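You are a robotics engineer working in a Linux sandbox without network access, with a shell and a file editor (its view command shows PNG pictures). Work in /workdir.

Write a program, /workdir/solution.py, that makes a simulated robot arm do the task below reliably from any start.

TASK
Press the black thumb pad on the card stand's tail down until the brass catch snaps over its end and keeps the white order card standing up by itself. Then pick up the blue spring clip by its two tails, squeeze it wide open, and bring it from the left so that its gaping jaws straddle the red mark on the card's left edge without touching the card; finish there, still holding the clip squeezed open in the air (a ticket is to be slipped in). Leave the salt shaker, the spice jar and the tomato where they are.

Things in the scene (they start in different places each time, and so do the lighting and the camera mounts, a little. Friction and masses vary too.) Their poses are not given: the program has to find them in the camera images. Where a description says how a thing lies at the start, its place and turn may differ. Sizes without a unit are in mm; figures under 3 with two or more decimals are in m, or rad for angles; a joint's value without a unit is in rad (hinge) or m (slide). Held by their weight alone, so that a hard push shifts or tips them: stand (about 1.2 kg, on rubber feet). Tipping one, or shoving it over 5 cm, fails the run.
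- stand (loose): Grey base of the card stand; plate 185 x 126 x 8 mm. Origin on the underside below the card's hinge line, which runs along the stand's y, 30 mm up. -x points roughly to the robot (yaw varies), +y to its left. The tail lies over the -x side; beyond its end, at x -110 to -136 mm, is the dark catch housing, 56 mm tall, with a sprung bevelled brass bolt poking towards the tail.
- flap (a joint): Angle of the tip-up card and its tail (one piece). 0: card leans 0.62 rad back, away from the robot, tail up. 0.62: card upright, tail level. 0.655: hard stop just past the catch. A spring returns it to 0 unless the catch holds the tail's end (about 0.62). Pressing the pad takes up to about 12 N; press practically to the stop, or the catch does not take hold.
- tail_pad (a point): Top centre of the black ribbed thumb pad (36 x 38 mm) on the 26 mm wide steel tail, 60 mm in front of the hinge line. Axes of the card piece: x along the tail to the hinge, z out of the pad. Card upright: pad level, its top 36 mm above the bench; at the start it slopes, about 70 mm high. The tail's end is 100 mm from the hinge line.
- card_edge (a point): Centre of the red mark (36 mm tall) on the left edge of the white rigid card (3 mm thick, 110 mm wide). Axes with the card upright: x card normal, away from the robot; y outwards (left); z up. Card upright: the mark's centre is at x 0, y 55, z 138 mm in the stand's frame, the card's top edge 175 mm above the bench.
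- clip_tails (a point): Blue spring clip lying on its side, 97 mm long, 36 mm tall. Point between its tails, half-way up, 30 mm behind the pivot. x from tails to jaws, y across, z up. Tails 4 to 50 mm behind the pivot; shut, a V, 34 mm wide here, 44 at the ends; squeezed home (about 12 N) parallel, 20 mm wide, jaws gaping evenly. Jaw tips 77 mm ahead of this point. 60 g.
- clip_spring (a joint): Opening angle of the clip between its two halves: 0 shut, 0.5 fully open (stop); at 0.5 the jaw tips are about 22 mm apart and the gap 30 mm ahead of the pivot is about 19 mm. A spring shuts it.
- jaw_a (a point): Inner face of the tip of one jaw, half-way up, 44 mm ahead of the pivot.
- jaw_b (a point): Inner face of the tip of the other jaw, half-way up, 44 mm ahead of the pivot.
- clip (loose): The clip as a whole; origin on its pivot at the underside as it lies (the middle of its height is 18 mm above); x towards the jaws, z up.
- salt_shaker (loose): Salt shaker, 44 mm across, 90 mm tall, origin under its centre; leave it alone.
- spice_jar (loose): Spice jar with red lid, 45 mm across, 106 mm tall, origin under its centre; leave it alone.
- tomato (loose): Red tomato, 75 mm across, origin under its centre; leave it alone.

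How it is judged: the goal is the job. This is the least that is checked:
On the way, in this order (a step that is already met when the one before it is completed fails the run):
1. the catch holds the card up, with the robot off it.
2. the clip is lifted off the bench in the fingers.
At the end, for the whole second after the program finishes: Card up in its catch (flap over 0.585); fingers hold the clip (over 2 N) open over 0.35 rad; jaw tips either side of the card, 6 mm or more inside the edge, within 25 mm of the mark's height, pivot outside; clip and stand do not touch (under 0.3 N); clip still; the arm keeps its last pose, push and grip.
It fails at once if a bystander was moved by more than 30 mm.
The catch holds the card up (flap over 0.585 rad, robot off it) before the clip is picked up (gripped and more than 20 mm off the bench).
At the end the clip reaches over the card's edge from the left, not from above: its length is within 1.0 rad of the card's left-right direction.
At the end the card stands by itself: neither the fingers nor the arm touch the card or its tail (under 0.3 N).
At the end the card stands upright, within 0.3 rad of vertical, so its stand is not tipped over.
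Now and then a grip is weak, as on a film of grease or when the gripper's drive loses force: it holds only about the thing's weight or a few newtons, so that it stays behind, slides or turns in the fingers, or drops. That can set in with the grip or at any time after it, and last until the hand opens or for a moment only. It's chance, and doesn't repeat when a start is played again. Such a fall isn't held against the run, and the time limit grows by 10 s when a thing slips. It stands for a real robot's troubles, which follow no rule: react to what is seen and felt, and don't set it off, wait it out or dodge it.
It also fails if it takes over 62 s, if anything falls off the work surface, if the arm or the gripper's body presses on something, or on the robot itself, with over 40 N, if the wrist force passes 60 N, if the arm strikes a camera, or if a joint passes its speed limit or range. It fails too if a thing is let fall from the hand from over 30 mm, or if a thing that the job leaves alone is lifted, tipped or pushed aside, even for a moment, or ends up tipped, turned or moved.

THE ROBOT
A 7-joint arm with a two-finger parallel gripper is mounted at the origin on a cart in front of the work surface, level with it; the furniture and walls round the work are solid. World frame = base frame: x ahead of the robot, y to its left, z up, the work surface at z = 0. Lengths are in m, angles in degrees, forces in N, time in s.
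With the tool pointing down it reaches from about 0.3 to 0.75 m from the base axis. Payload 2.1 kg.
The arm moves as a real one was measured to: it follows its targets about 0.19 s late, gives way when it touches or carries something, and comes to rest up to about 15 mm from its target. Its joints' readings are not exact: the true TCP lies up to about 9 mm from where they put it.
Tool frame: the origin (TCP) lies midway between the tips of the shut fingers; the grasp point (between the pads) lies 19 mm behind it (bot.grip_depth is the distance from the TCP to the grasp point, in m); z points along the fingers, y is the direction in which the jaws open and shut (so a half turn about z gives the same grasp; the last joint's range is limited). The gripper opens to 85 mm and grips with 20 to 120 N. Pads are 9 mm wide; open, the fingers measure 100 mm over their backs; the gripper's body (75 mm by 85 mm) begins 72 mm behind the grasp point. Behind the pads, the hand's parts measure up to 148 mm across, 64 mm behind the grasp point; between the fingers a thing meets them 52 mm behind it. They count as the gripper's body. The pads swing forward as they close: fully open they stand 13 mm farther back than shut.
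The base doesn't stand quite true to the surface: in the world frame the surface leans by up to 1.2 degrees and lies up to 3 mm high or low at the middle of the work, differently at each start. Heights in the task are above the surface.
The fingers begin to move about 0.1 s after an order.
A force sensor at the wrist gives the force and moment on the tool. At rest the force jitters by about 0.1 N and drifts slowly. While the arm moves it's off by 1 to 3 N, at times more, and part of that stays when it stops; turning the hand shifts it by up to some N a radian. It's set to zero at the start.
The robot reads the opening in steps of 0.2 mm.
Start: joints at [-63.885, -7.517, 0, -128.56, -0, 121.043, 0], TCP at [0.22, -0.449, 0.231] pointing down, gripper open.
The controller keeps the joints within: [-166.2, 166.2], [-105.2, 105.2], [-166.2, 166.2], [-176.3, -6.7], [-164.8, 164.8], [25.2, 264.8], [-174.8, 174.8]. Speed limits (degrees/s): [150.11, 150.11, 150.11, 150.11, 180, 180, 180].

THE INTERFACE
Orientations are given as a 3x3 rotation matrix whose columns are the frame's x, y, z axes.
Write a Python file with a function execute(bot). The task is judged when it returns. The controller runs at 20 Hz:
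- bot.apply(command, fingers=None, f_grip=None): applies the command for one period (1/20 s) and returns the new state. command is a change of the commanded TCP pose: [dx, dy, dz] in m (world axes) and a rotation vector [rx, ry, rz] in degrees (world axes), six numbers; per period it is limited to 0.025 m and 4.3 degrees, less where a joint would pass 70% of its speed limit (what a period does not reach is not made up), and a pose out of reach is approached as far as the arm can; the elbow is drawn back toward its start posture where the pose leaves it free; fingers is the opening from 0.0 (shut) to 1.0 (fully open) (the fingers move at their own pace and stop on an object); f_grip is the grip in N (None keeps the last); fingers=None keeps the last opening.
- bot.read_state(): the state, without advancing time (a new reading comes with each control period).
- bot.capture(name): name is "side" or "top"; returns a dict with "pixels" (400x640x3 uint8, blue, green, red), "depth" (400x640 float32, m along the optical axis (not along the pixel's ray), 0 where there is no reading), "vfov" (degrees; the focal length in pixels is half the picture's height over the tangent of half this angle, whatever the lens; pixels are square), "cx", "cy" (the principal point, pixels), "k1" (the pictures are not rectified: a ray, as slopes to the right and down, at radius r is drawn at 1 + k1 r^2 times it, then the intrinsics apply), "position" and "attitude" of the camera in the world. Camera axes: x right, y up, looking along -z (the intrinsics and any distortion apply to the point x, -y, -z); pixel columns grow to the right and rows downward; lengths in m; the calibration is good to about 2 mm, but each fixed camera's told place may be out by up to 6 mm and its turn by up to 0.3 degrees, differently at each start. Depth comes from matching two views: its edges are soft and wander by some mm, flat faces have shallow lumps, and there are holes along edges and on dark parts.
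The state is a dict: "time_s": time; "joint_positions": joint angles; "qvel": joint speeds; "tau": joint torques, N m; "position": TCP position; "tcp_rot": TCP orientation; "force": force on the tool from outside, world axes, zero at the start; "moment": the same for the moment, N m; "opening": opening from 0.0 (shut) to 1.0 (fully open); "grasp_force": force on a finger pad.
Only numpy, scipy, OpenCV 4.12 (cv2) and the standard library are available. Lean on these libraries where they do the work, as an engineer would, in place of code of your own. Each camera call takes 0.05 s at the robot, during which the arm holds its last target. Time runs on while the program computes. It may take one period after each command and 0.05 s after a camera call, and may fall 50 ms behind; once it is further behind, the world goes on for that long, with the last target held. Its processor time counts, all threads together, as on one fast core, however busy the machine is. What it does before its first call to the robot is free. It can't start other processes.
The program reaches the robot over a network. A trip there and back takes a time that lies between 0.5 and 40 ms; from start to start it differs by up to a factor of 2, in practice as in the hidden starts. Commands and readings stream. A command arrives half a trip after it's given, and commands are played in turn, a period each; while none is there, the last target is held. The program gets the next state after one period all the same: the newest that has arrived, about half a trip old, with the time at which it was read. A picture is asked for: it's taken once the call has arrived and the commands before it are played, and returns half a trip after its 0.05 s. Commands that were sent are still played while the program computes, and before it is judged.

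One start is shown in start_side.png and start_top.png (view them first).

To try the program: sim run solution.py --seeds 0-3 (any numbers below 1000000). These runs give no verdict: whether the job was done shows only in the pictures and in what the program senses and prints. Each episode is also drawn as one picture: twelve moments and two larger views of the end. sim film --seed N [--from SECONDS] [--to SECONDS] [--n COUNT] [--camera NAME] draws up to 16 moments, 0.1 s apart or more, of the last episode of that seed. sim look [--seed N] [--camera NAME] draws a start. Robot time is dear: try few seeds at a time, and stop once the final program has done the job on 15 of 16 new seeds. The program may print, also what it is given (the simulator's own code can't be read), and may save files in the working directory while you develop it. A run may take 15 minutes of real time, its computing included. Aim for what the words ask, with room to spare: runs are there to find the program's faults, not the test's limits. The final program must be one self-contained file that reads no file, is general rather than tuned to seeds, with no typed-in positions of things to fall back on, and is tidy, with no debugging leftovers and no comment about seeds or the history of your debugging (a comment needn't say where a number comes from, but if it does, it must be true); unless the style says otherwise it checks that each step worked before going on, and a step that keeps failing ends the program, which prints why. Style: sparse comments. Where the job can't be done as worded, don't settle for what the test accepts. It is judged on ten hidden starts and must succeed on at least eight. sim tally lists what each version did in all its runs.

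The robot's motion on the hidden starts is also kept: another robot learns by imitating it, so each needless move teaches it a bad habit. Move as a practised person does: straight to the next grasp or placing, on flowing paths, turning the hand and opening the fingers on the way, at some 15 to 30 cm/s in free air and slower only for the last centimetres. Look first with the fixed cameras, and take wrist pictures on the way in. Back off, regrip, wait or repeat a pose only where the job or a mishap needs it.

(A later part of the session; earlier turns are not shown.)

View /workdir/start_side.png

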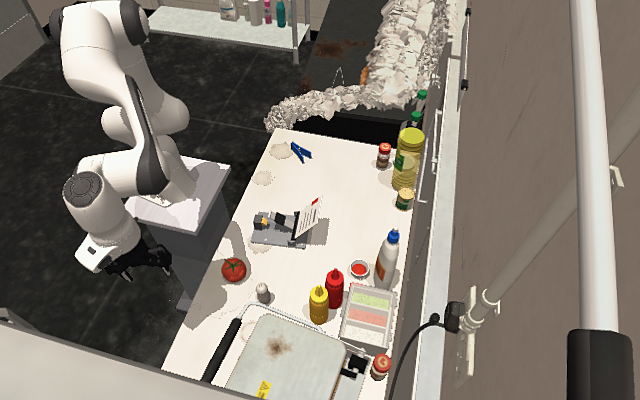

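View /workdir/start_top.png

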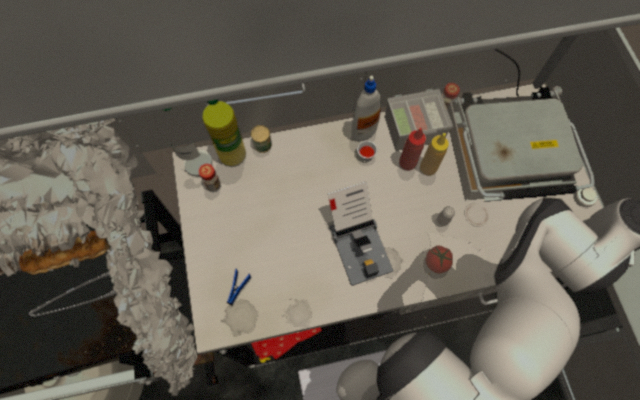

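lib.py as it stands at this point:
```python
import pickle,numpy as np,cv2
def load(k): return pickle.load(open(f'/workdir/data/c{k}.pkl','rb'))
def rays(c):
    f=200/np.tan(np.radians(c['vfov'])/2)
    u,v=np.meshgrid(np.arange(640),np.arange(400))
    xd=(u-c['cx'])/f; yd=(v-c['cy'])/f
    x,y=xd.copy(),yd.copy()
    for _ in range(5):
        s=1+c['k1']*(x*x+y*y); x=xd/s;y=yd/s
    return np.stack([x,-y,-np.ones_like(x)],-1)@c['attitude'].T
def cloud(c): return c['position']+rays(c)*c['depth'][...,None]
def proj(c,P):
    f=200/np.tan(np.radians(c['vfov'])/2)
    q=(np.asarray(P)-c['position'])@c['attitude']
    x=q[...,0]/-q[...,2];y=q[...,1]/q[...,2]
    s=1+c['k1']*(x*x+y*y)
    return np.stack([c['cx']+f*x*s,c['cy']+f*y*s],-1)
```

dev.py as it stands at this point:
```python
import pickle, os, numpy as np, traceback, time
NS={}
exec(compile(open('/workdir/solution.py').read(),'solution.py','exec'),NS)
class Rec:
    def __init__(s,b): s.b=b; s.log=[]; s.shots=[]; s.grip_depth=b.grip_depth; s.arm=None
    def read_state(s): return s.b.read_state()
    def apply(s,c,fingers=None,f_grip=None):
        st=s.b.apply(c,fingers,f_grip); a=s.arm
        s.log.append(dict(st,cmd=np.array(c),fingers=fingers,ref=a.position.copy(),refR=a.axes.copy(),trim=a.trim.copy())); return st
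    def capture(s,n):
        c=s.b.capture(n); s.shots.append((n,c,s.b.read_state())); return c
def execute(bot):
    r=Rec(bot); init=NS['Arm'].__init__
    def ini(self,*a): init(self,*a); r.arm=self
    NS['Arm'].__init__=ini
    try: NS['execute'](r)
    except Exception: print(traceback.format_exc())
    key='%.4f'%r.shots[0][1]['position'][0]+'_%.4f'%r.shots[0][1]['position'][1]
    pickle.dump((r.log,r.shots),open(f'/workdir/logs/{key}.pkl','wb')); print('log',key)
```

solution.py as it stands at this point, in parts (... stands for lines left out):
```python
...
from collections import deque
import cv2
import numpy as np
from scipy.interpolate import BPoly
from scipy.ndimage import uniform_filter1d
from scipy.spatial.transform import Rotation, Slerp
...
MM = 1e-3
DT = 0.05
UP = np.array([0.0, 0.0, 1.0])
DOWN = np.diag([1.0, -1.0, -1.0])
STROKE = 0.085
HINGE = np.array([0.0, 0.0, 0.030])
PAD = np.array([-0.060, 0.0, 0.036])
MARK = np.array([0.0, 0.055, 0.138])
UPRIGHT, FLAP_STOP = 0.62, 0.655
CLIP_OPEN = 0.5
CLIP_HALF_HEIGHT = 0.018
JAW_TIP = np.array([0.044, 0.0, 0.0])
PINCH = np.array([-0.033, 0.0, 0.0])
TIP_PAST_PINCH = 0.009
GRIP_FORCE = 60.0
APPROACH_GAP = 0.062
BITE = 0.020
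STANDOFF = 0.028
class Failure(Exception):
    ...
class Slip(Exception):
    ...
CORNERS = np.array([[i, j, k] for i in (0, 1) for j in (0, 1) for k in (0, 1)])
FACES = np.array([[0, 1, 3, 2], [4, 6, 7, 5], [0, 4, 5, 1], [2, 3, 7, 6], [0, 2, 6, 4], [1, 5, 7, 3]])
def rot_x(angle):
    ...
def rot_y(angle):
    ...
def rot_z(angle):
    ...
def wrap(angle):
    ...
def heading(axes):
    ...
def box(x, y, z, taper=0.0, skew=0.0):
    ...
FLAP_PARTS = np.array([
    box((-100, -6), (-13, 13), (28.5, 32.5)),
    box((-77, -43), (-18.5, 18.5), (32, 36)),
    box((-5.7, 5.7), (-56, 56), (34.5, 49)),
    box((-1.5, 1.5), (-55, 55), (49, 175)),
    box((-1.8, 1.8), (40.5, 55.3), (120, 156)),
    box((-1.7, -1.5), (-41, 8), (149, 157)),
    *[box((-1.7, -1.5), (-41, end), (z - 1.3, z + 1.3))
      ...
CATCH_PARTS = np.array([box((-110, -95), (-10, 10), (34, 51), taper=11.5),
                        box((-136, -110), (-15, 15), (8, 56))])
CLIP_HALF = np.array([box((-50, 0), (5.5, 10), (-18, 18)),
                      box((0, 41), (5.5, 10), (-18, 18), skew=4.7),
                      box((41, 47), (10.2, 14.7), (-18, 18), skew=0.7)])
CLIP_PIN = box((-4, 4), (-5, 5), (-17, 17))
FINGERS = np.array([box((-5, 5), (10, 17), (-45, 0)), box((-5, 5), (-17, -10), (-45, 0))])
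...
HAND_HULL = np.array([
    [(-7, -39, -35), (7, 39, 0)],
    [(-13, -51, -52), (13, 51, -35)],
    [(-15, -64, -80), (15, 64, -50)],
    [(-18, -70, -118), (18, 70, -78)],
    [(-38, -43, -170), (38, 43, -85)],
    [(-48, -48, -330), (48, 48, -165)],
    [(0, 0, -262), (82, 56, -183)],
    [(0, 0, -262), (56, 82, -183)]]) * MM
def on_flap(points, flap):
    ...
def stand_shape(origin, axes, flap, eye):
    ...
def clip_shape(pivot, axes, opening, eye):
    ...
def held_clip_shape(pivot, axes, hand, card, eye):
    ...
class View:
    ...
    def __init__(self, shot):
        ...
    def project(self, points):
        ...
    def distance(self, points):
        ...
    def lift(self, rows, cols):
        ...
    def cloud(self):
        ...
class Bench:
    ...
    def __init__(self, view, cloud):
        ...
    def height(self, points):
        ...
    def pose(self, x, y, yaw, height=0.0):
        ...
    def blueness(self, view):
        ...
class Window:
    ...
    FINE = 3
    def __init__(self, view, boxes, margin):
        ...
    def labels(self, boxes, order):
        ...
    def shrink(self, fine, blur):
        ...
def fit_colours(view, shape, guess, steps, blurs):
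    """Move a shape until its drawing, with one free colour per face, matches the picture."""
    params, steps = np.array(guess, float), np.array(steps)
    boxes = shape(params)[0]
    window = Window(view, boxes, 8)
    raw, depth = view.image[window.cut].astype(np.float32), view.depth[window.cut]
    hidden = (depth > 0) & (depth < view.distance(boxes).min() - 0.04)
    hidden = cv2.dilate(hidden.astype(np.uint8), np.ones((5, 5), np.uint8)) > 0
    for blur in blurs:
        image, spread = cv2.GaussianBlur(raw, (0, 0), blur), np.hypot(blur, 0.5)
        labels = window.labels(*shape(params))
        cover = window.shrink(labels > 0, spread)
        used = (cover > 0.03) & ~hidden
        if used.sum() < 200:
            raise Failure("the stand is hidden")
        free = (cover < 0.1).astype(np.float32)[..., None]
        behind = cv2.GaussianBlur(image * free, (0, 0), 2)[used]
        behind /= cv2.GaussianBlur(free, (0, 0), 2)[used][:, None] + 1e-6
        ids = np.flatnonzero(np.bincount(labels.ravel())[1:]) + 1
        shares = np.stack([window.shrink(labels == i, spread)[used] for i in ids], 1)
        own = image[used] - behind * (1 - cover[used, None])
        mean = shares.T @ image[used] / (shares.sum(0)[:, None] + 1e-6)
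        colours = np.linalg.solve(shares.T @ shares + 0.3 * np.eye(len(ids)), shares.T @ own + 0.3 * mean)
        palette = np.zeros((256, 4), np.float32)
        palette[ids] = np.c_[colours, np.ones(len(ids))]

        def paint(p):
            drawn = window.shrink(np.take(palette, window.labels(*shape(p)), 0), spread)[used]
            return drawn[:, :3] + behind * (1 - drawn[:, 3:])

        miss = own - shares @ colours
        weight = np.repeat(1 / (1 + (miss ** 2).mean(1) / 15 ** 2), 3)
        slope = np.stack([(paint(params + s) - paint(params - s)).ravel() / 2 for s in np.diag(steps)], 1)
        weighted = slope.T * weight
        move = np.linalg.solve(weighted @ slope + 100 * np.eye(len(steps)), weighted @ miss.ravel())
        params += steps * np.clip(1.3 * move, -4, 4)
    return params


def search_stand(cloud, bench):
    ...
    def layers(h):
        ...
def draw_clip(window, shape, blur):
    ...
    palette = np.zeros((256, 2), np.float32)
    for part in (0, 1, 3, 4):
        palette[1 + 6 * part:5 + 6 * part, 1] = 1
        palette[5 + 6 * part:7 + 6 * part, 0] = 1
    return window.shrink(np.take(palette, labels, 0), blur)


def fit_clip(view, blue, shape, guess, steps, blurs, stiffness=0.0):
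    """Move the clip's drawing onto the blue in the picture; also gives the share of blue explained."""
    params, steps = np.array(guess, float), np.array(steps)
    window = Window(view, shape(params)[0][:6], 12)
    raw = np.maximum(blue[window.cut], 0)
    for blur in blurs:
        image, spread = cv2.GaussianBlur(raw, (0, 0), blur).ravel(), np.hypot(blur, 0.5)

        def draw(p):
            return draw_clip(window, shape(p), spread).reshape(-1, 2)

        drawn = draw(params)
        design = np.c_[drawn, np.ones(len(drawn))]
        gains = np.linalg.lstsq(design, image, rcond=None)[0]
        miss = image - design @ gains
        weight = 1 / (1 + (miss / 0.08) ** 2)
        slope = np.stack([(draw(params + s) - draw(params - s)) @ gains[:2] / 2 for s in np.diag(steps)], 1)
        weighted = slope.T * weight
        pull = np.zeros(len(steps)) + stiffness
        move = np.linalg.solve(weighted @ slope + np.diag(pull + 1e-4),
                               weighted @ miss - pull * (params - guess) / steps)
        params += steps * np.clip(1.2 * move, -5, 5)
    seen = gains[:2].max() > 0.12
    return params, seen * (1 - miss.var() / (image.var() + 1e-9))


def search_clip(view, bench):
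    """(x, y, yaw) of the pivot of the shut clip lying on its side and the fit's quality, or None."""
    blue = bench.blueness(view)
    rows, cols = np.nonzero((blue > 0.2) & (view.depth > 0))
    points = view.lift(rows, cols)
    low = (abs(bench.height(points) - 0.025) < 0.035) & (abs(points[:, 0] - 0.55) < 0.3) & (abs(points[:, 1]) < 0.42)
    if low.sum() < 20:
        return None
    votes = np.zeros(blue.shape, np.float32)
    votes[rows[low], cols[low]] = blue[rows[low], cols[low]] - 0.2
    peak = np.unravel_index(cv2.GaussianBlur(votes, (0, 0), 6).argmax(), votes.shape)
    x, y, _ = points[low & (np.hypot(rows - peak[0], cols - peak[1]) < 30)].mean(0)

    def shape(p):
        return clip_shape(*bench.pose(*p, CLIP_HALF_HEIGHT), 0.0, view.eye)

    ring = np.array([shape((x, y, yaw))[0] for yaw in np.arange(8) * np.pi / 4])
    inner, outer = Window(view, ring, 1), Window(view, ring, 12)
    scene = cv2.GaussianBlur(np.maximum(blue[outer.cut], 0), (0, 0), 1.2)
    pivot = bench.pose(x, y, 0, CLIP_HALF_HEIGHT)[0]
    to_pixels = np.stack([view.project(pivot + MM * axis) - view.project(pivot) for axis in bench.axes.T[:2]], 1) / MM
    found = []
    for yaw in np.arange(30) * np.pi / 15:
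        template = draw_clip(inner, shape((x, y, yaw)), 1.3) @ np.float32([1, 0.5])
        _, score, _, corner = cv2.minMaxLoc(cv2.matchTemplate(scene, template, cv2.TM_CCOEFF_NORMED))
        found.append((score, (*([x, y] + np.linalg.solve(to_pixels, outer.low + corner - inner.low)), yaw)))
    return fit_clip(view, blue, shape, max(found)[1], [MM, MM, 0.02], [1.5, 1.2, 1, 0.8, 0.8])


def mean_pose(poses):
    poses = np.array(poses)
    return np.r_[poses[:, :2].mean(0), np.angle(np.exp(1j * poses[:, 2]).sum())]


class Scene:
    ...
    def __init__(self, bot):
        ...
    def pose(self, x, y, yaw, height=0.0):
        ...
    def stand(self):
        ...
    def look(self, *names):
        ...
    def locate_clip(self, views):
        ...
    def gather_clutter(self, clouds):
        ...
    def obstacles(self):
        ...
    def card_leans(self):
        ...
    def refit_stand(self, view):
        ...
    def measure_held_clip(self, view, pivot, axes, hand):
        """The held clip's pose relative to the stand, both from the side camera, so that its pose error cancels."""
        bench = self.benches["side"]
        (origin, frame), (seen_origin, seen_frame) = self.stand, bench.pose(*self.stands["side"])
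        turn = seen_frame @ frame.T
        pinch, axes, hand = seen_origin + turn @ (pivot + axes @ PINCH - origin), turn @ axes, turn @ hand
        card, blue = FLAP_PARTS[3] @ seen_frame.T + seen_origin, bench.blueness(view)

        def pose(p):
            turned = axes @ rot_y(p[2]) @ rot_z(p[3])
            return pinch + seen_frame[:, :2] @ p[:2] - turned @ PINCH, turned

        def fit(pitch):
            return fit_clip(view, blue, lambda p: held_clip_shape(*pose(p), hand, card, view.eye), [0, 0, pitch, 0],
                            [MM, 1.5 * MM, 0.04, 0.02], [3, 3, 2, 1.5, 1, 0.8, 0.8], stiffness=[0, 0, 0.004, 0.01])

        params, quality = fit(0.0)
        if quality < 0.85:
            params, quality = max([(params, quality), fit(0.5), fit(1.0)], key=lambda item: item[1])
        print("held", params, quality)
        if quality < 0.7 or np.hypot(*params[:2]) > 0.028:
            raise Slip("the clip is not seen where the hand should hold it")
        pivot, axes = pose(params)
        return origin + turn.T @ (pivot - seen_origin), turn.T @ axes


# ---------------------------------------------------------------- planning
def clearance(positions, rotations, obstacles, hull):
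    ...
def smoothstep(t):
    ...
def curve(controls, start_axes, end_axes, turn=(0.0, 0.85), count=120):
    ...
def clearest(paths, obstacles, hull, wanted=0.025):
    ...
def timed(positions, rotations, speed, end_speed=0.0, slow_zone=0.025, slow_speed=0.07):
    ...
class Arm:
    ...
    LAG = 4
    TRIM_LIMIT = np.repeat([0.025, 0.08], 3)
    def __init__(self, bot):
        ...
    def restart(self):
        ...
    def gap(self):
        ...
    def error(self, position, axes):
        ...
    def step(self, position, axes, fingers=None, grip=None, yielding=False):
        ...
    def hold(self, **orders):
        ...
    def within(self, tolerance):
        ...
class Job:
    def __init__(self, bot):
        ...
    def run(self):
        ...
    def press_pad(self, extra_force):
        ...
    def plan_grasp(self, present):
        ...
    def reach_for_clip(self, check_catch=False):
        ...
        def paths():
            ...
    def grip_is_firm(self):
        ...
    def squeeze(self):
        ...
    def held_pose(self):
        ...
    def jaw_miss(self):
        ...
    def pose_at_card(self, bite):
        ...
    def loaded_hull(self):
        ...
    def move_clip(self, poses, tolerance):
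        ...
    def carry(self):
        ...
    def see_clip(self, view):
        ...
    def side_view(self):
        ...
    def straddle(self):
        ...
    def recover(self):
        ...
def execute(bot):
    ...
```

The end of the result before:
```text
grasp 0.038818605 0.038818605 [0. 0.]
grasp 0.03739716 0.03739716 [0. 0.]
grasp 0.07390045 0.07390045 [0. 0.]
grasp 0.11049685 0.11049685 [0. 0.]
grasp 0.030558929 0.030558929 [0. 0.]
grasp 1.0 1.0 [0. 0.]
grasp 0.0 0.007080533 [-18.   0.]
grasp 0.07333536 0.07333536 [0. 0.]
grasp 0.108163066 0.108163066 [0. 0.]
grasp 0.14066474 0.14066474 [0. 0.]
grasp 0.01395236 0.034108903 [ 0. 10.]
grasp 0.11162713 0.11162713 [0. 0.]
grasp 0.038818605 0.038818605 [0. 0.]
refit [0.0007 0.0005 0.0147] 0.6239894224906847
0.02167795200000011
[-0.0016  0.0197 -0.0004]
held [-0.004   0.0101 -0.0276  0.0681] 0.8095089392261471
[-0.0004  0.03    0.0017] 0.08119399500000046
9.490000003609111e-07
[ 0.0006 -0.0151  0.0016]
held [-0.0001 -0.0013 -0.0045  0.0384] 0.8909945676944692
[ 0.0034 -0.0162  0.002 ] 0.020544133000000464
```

```bash
cd /workdir; cat > vh.py <<'E'
import solution as S,pickle,glob,sys,numpy as np,cv2
from solution import *
np.set_printoptions(precision=4,suppress=True)
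tiles=[]
orig=S.fit_clip
def spy(view,blue,shape,guess,steps,blurs,stiffness=0.):
    p,q=orig(view,blue,shape,guess,steps,blurs,stiffness)
    if len(p)>3:
        w=Window(view,shape(p)[0][:6],12);d=draw_clip(w,shape(p),.4)@np.float32([.5,.25])
        col=lambda B:cv2.applyColorMap(np.clip((B+.1)*400,0,255).astype(np.uint8),cv2.COLORMAP_TURBO)
        dep=cv2.applyColorMap(np.clip((view.depth[w.cut]-view.distance(shape(p)[0][:6]).min()+.02)*1200,0,255).astype(np.uint8),cv2.COLORMAP_TURBO)
        im=np.hstack([view.image[w.cut],col(blue[w.cut]),col(d),dep]);o=np.zeros((64,180,3),np.uint8);im=im[:64,:180];o[:im.shape[0],:im.shape[1]]=im
        o=cv2.resize(o,None,fx=10,fy=10,interpolation=0)
        b=shape(p)[0]
        for bx in b[[0,1,2,3,4,5,9]]:
            uv=((view.project(bx)-w.low+.5)*10).astype(np.int32)
            cv2.polylines(o,[uv[[1,3,7,5]]],True,(0,255,0),1)
        tiles.append(o)
    return p,q
S.fit_clip=spy
if __name__=='__main__':
    from lib import load
    class B:
        def __init__(s,k): s.d=load(k)
        def capture(s,n): return s.d[n]
        def read_state(s): return s.d['s']
    log,shots=pickle.load(open('logs/0.0894_0.1279.pkl','rb'))
    j=Job(B(0)); sc=j.scene
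    for i in (6,8):
        v=View(shots[i][1]);j.arm.state=shots[i][2]
        if i==6: sc.refit_stand(v);j.pivot_in_hand=np.array([-.036,0,.002])
        j.see_clip(v);print(j.jaw_miss())
    cv2.imwrite('pics/a.png',np.vstack([tiles[0],tiles[-1]]))
E
python3 vh.py
```

View /workdir/pics/a.png

```text
grasp 0.038818605 0.038818605 [0. 0.]
refit [0.0007 0.0005 0.0147] 0.6239894224906847
held [-0.004   0.0101 -0.0276  0.0681] 0.8095089392261471
[-0.0004  0.03    0.0017]
held [-0.0001 -0.0013 -0.0045  0.0384] 0.8909945676944692
[ 0.0034 -0.0162  0.002 ]
```

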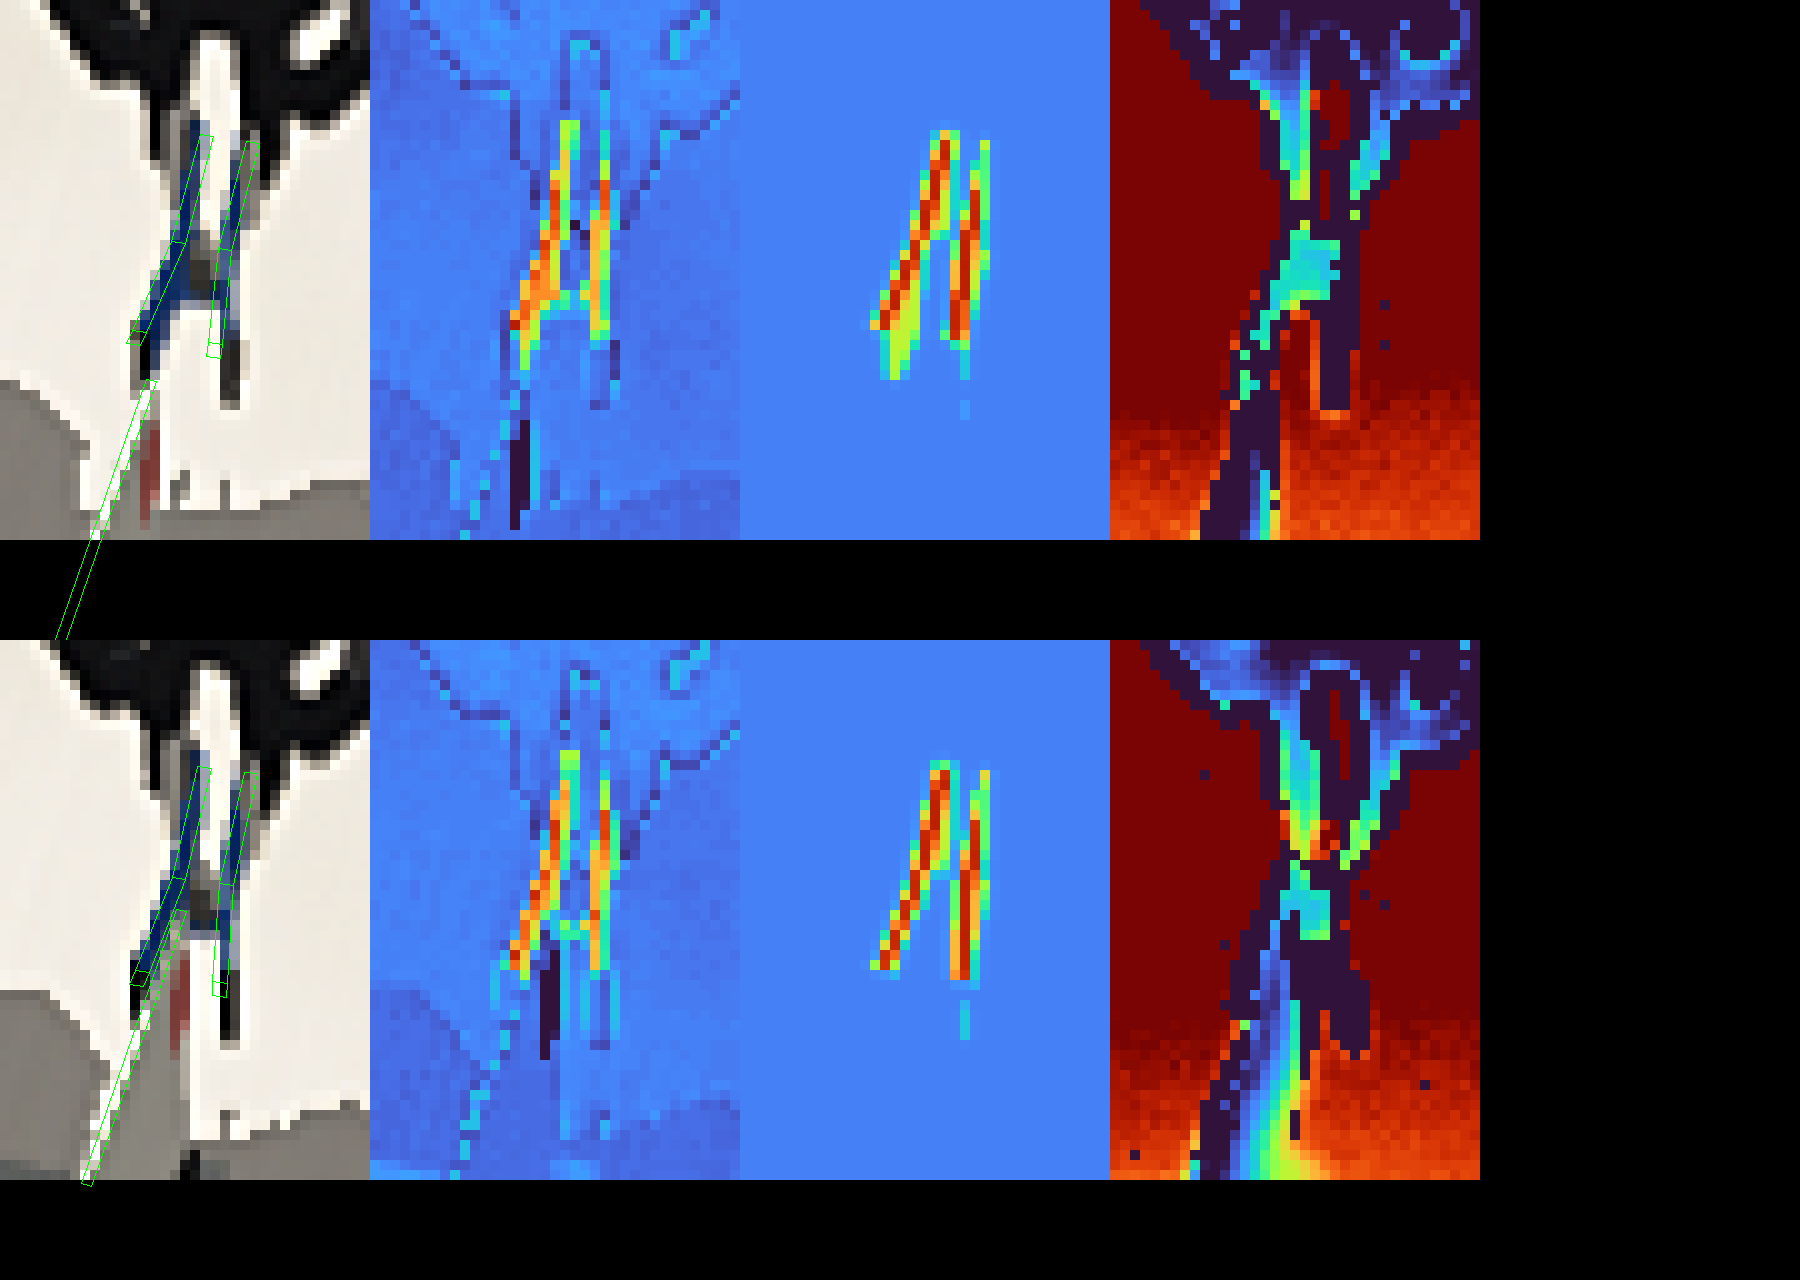

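```bash
cd /workdir; python3 - <<'E'
s=open('solution.py').read()
def rep(a,b):
    global s
    assert s.count(a)==1,a
    s=s.replace(a,b)
def between(a,b,new):
    global s
    i=s.index(a); j=s.index(b,i) if b else len(s)
    s=s[:i]+new+s[j:]
between('def search_clip','    blue = bench','''def match_clip(view, blue, shape, angles, plane, reach):
    """Best (shift, shift, angle) for the clip's drawing, shifted by up to `reach` pixels within a plane."""
    drawings = [shape((0, 0, angle)) for angle in angles]
    extent = np.array([boxes[:6] for boxes, _ in drawings])
    inner, outer = Window(view, extent, 3), Window(view, extent, 3 + reach)
    scene = cv2.GaussianBlur(np.maximum(blue[outer.cut], 0), (0, 0), 1.2)
    middle = extent.mean((0, 1, 2))
    to_pixels = (view.project(middle + MM * plane.T) - view.project(middle)).T / MM
    found = []
    for angle, drawing in zip(angles, drawings):
        template = draw_clip(inner, drawing, 1.3) @ np.float32([1, 0.6])
        _, score, _, corner = cv2.minMaxLoc(cv2.matchTemplate(scene, template, cv2.TM_CCOEFF_NORMED))
        found.append((score, (*np.linalg.solve(to_pixels, outer.low + corner - inner.low), angle)))
    return max(found)[1]


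def search_clip(view, bench):
    """(x, y, yaw) of the pivot of the shut clip lying on its side and the fit's quality, or None."""
''')
between('    x, y, _ = points[low &','def mean_pose','''    blob = np.r_[points[low & (np.hypot(rows - peak[0], cols - peak[1]) < 30), :2].mean(0), 0]

    def shape(p):
        return clip_shape(*bench.pose(*(blob + p), CLIP_HALF_HEIGHT), 0.0, view.eye)

    guess = match_clip(view, blue, shape, np.arange(30) * np.pi / 15, bench.axes[:, :2], 10)
    fit, quality = fit_clip(view, blue, shape, guess, [MM, MM, 0.02], [1.5, 1.2, 1, 0.8, 0.8])
    return blob + fit, quality


''')
rep("def fit_clip(view, blue, shape, guess, steps, blurs, stiffness=0.0):","def fit_clip(view, blue, shape, guess, steps, blurs):")
between("        pull = np.zeros","        params += steps * np.clip(1.2","        move = np.linalg.solve(weighted @ slope + 1e-3 * np.eye(len(steps)), weighted @ miss)\n")
between("        def pose(p):\n            turned","        print(\"held\"","""        def pose(p):
            turned = axes @ rot_y(p[2])
            return pinch + seen_frame[:, :2] @ p[:2] - turned @ PINCH, turned

        def shape(p):
            return held_clip_shape(*pose(p), hand, card, view.eye)

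        steps = [MM, 1.5 * MM, 0.04]
        guess = match_clip(view, blue, shape, np.arange(-0.3, 1.3, 0.15), seen_frame[:, :2], 9)
        params, quality = fit_clip(view, blue, shape, guess, steps, [1.5, 1.2, 1, 1])
        print("blue", guess, params)
        if quality > 0.7:
            params = fit_colours(view, shape, params, steps, [0.8, 0.7, 0.7])
""")
rep('raise Failure("the stand is hidden")','raise Failure("the camera\'s view is blocked")')
rep("if used.sum() < 200","if used.sum() < 100")
open('solution.py','w').write(s)
E
sed -i 's/^def spy.*/def spy(view,shape,guess,steps,blurs):/; s/p,q=orig(view,blue,shape,guess,steps,blurs,stiffness)/p=orig(view,shape,guess,steps,blurs); blue=view.image[...,0]\/230.-view.image[...,2]\/240./; s/if len(p)>3/if len(shape(p)[0])==10/; s/return p,q/return p/; s/S.fit_clip/S.fit_colours/' vh.py; python3 vh.py; sim run dev.py --seeds 1-4 | cut -c1-220
```

View /workdir/pics/a.png

```text
grasp 0.038988404 0.038988404 [0. 0.]
refit [0.0007 0.0005 0.0147] 0.6239894224906847
blue (np.float64(0.0), np.float64(-0.0), np.float64(-0.3)) [-0.0012  0.0079 -0.2048]
held [-0.0008  0.0097 -0.1919] 0.7552584044834784
[-0.0023  0.0309  0.0143]
blue (np.float64(0.0010803100995071915), np.float64(-0.004068313399256637), np.float64(0.0)) [-0.0003 -0.0013  0.0413]
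held [-0.0002  0.0002  0.067 ] 0.7587030714614544
[-0.0016 -0.0147  0.0091]
seed 1: ran (14.11 s, 0.39 s of it while the program computed)
  peaks (forces smoothed over 0.04 s; joint_speed as a share of its limit): {'wrist_N': 24.02, 'joint_speed': 0.51}
  printed:
    grasp 0.037475277 0.037475277 [0. 0.]
    pressed 0.0057248623143990734 25.422563896522924
    refit [-0.00037366 -0.0021817  -0.01004679] 0.6076172029144106
    blue (np.float64(-0.0034550608935436937), np.float64(0.009345791284984356), np.float64(-0.15)) [-0.00253068  0.00744505 -0.13903584]
    held [-0.00171435  0.00851865 -0.13601093] 0.8533699745544274
    miss [0.00272503 0.03724415 0.01076239]
    blue (np.float64(0.0), np.float64(-0.0), np.float64(0.0)) [-0.00122718 -0.0056081  -0.06310996]
    held [-0.00108564 -0.00309603 -0.1132933 ] 0.8018372126440234
    miss [-0.00128375 -0.02336981  0.00831631]
    done: the card is latched and the open clip straddles the mark
    log 0.1105_0.1333
seed 2: ran (16.44 s, 0.28 s of it while the program computed)
  peaks (forces smoothed over 0.04 s; joint_speed as a share of its limit): {'wrist_N': 29.57, 'joint_speed': 0.71}
  printed:
    grasp 0.030365683 0.030365683 [0. 0.]
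    pressed -0.0004032304654732477 23.607885249175244
    refit [0.00031741 0.0008524  0.0029375 ] 0.6339903261112302
    blue (np.float64(-0.004211516146253864), np.float64(0.018318045927038795), np.float64(0.14999999999999997)) [-0.00162357  0.0164759   0.00039441]
    held [-0.002625   0.0207091  0.0880136] 0.7293779103123195
    miss [-0.00248004  0.04634361 -0.02506381]
    blue (np.float64(-0.0044395505762964355), np.float64(-0.0068228278860805016), np.float64(-0.15)) [-0.00165131 -0.00300797 -0.08454404]
    held [-0.00165131 -0.00300797 -0.08454404] 0.5915423880867368
    at 13.5 s: the clip is not seen where the hand should hold it
    stopped: no recovery
    log 0.0703_0.1058
seed 3: ran (14.52 s, 0.41 s of it while the program computed)
  peaks (forces smoothed over 0.04 s; joint_speed as a share of its limit): {'wrist_N': 37.16, 'joint_speed': 0.54}
  printed:
    grasp 0.07430004 0.07430004 [0. 0.]
    pressed 0.009685491511651392 28.25279817866686
    refit [ 0.00113227 -0.00030856 -0.00353363] 0.6243176266467989
    blue (np.float64(-0.003920952916366292), np.float64(-0.01941150434364906), np.float64(-0.3)) [-0.00338667 -0.01562087 -0.19360555]
    held [-0.00368328 -0.01281707 -0.11743533] 0.8949402607406506
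    miss [0.00033978 0.01555043 0.00824271]
    blue (np.float64(-0.0006823961449861174), np.float64(0.004292811644849749), np.float64(-0.15)) [ 0.00036334  0.00460257 -0.12355483]
    held [-3.21307409e-05  8.09792975e-03 -5.77393738e-02] 0.8610847219069946
    miss [-0.00033035 -0.0129518   0.00438751]
    blue (np.float64(-0.0006828707562274949), np.float64(0.004287222268973239), np.float64(0.0)) [-4.04704456e-05  2.13957731e-03 -3.96842901e-02]
    held [ 7.63460465e-05  2.67023362e-03 -2.20824668e-02] 0.8199757691900365
    miss [-0.00060721 -0.01970651  0.00112768]
    done: the card is latched and the open clip straddles the mark
    log 0.0638_0.1163
seed 4: ran (19.1 s, 0.43 s of it while the program computed)
  peaks (forces smoothed over 0.04 s; joint_speed as a share of its limit): {'wrist_N': 32.4, 'joint_speed': 0.46}
  printed:
    grasp 0.110434115 0.110434115 [0. 0.]
    pressed 0.0035997417648583677 21.72675946142452
    refit [ 0.00597654 -0.00146487  0.0218002 ] 0.6469944538770773
    blue (np.float64(-0.007579691045395909), np.float64(0.009647466422371673), np.float64(0.0)) [-0.00775138  0.01218794  0.05480228]
    held [-0.00822714  0.01459307  0.14043489] 0.8531639012039387
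    miss [-0.00952711  0.04243764 -0.01111102]
    blue (np.float64(0.003232221328783475), np.float64(-0.015459230465504646), np.float64(-0.3)) [ 0.00368319 -0.01426375 -0.31123869]
    held [ 0.00406108 -0.01296371 -0.31209965] 0.7331432997475607
    miss [ 0.00551839 -0.02959819  0.02424381]
    blue (np.float64(-0.003052954758595204), np.float64(0.00706209463667105), np.float64(0.0)) [-0.00429988  0.01571243  0.29587886]
    held [-0.00453735  0.01490143  0.3329329 ] 0.7880249969265196
    miss [-0.00489491 -0.00016004 -0.02555891]
    blue (np.float64(0.0017150480144709748), np.float64(-0.01195082510081396), np.float64(-0.3)) [ 0.00193065 -0.01655752 -0.3960383 ]
    held [ 0.00231265 -0.01556335 -0.38071034] 0.7644568381449167
    miss [ 0.00324032 -0.02927619  0.02908746]
    stopped: the jaws do not come to rest astride the mark
    log 0.1063_0.1347
seed 1 drawn, picture: /workdir/pics/film_17_1.png
seed 2 drawn, picture: /workdir/pics/film_17_2.png
seed 3 drawn, picture: /workdir/pics/film_17_3.png
seed 4 drawn, picture: /workdir/pics/film_17_4.png
4 run
```

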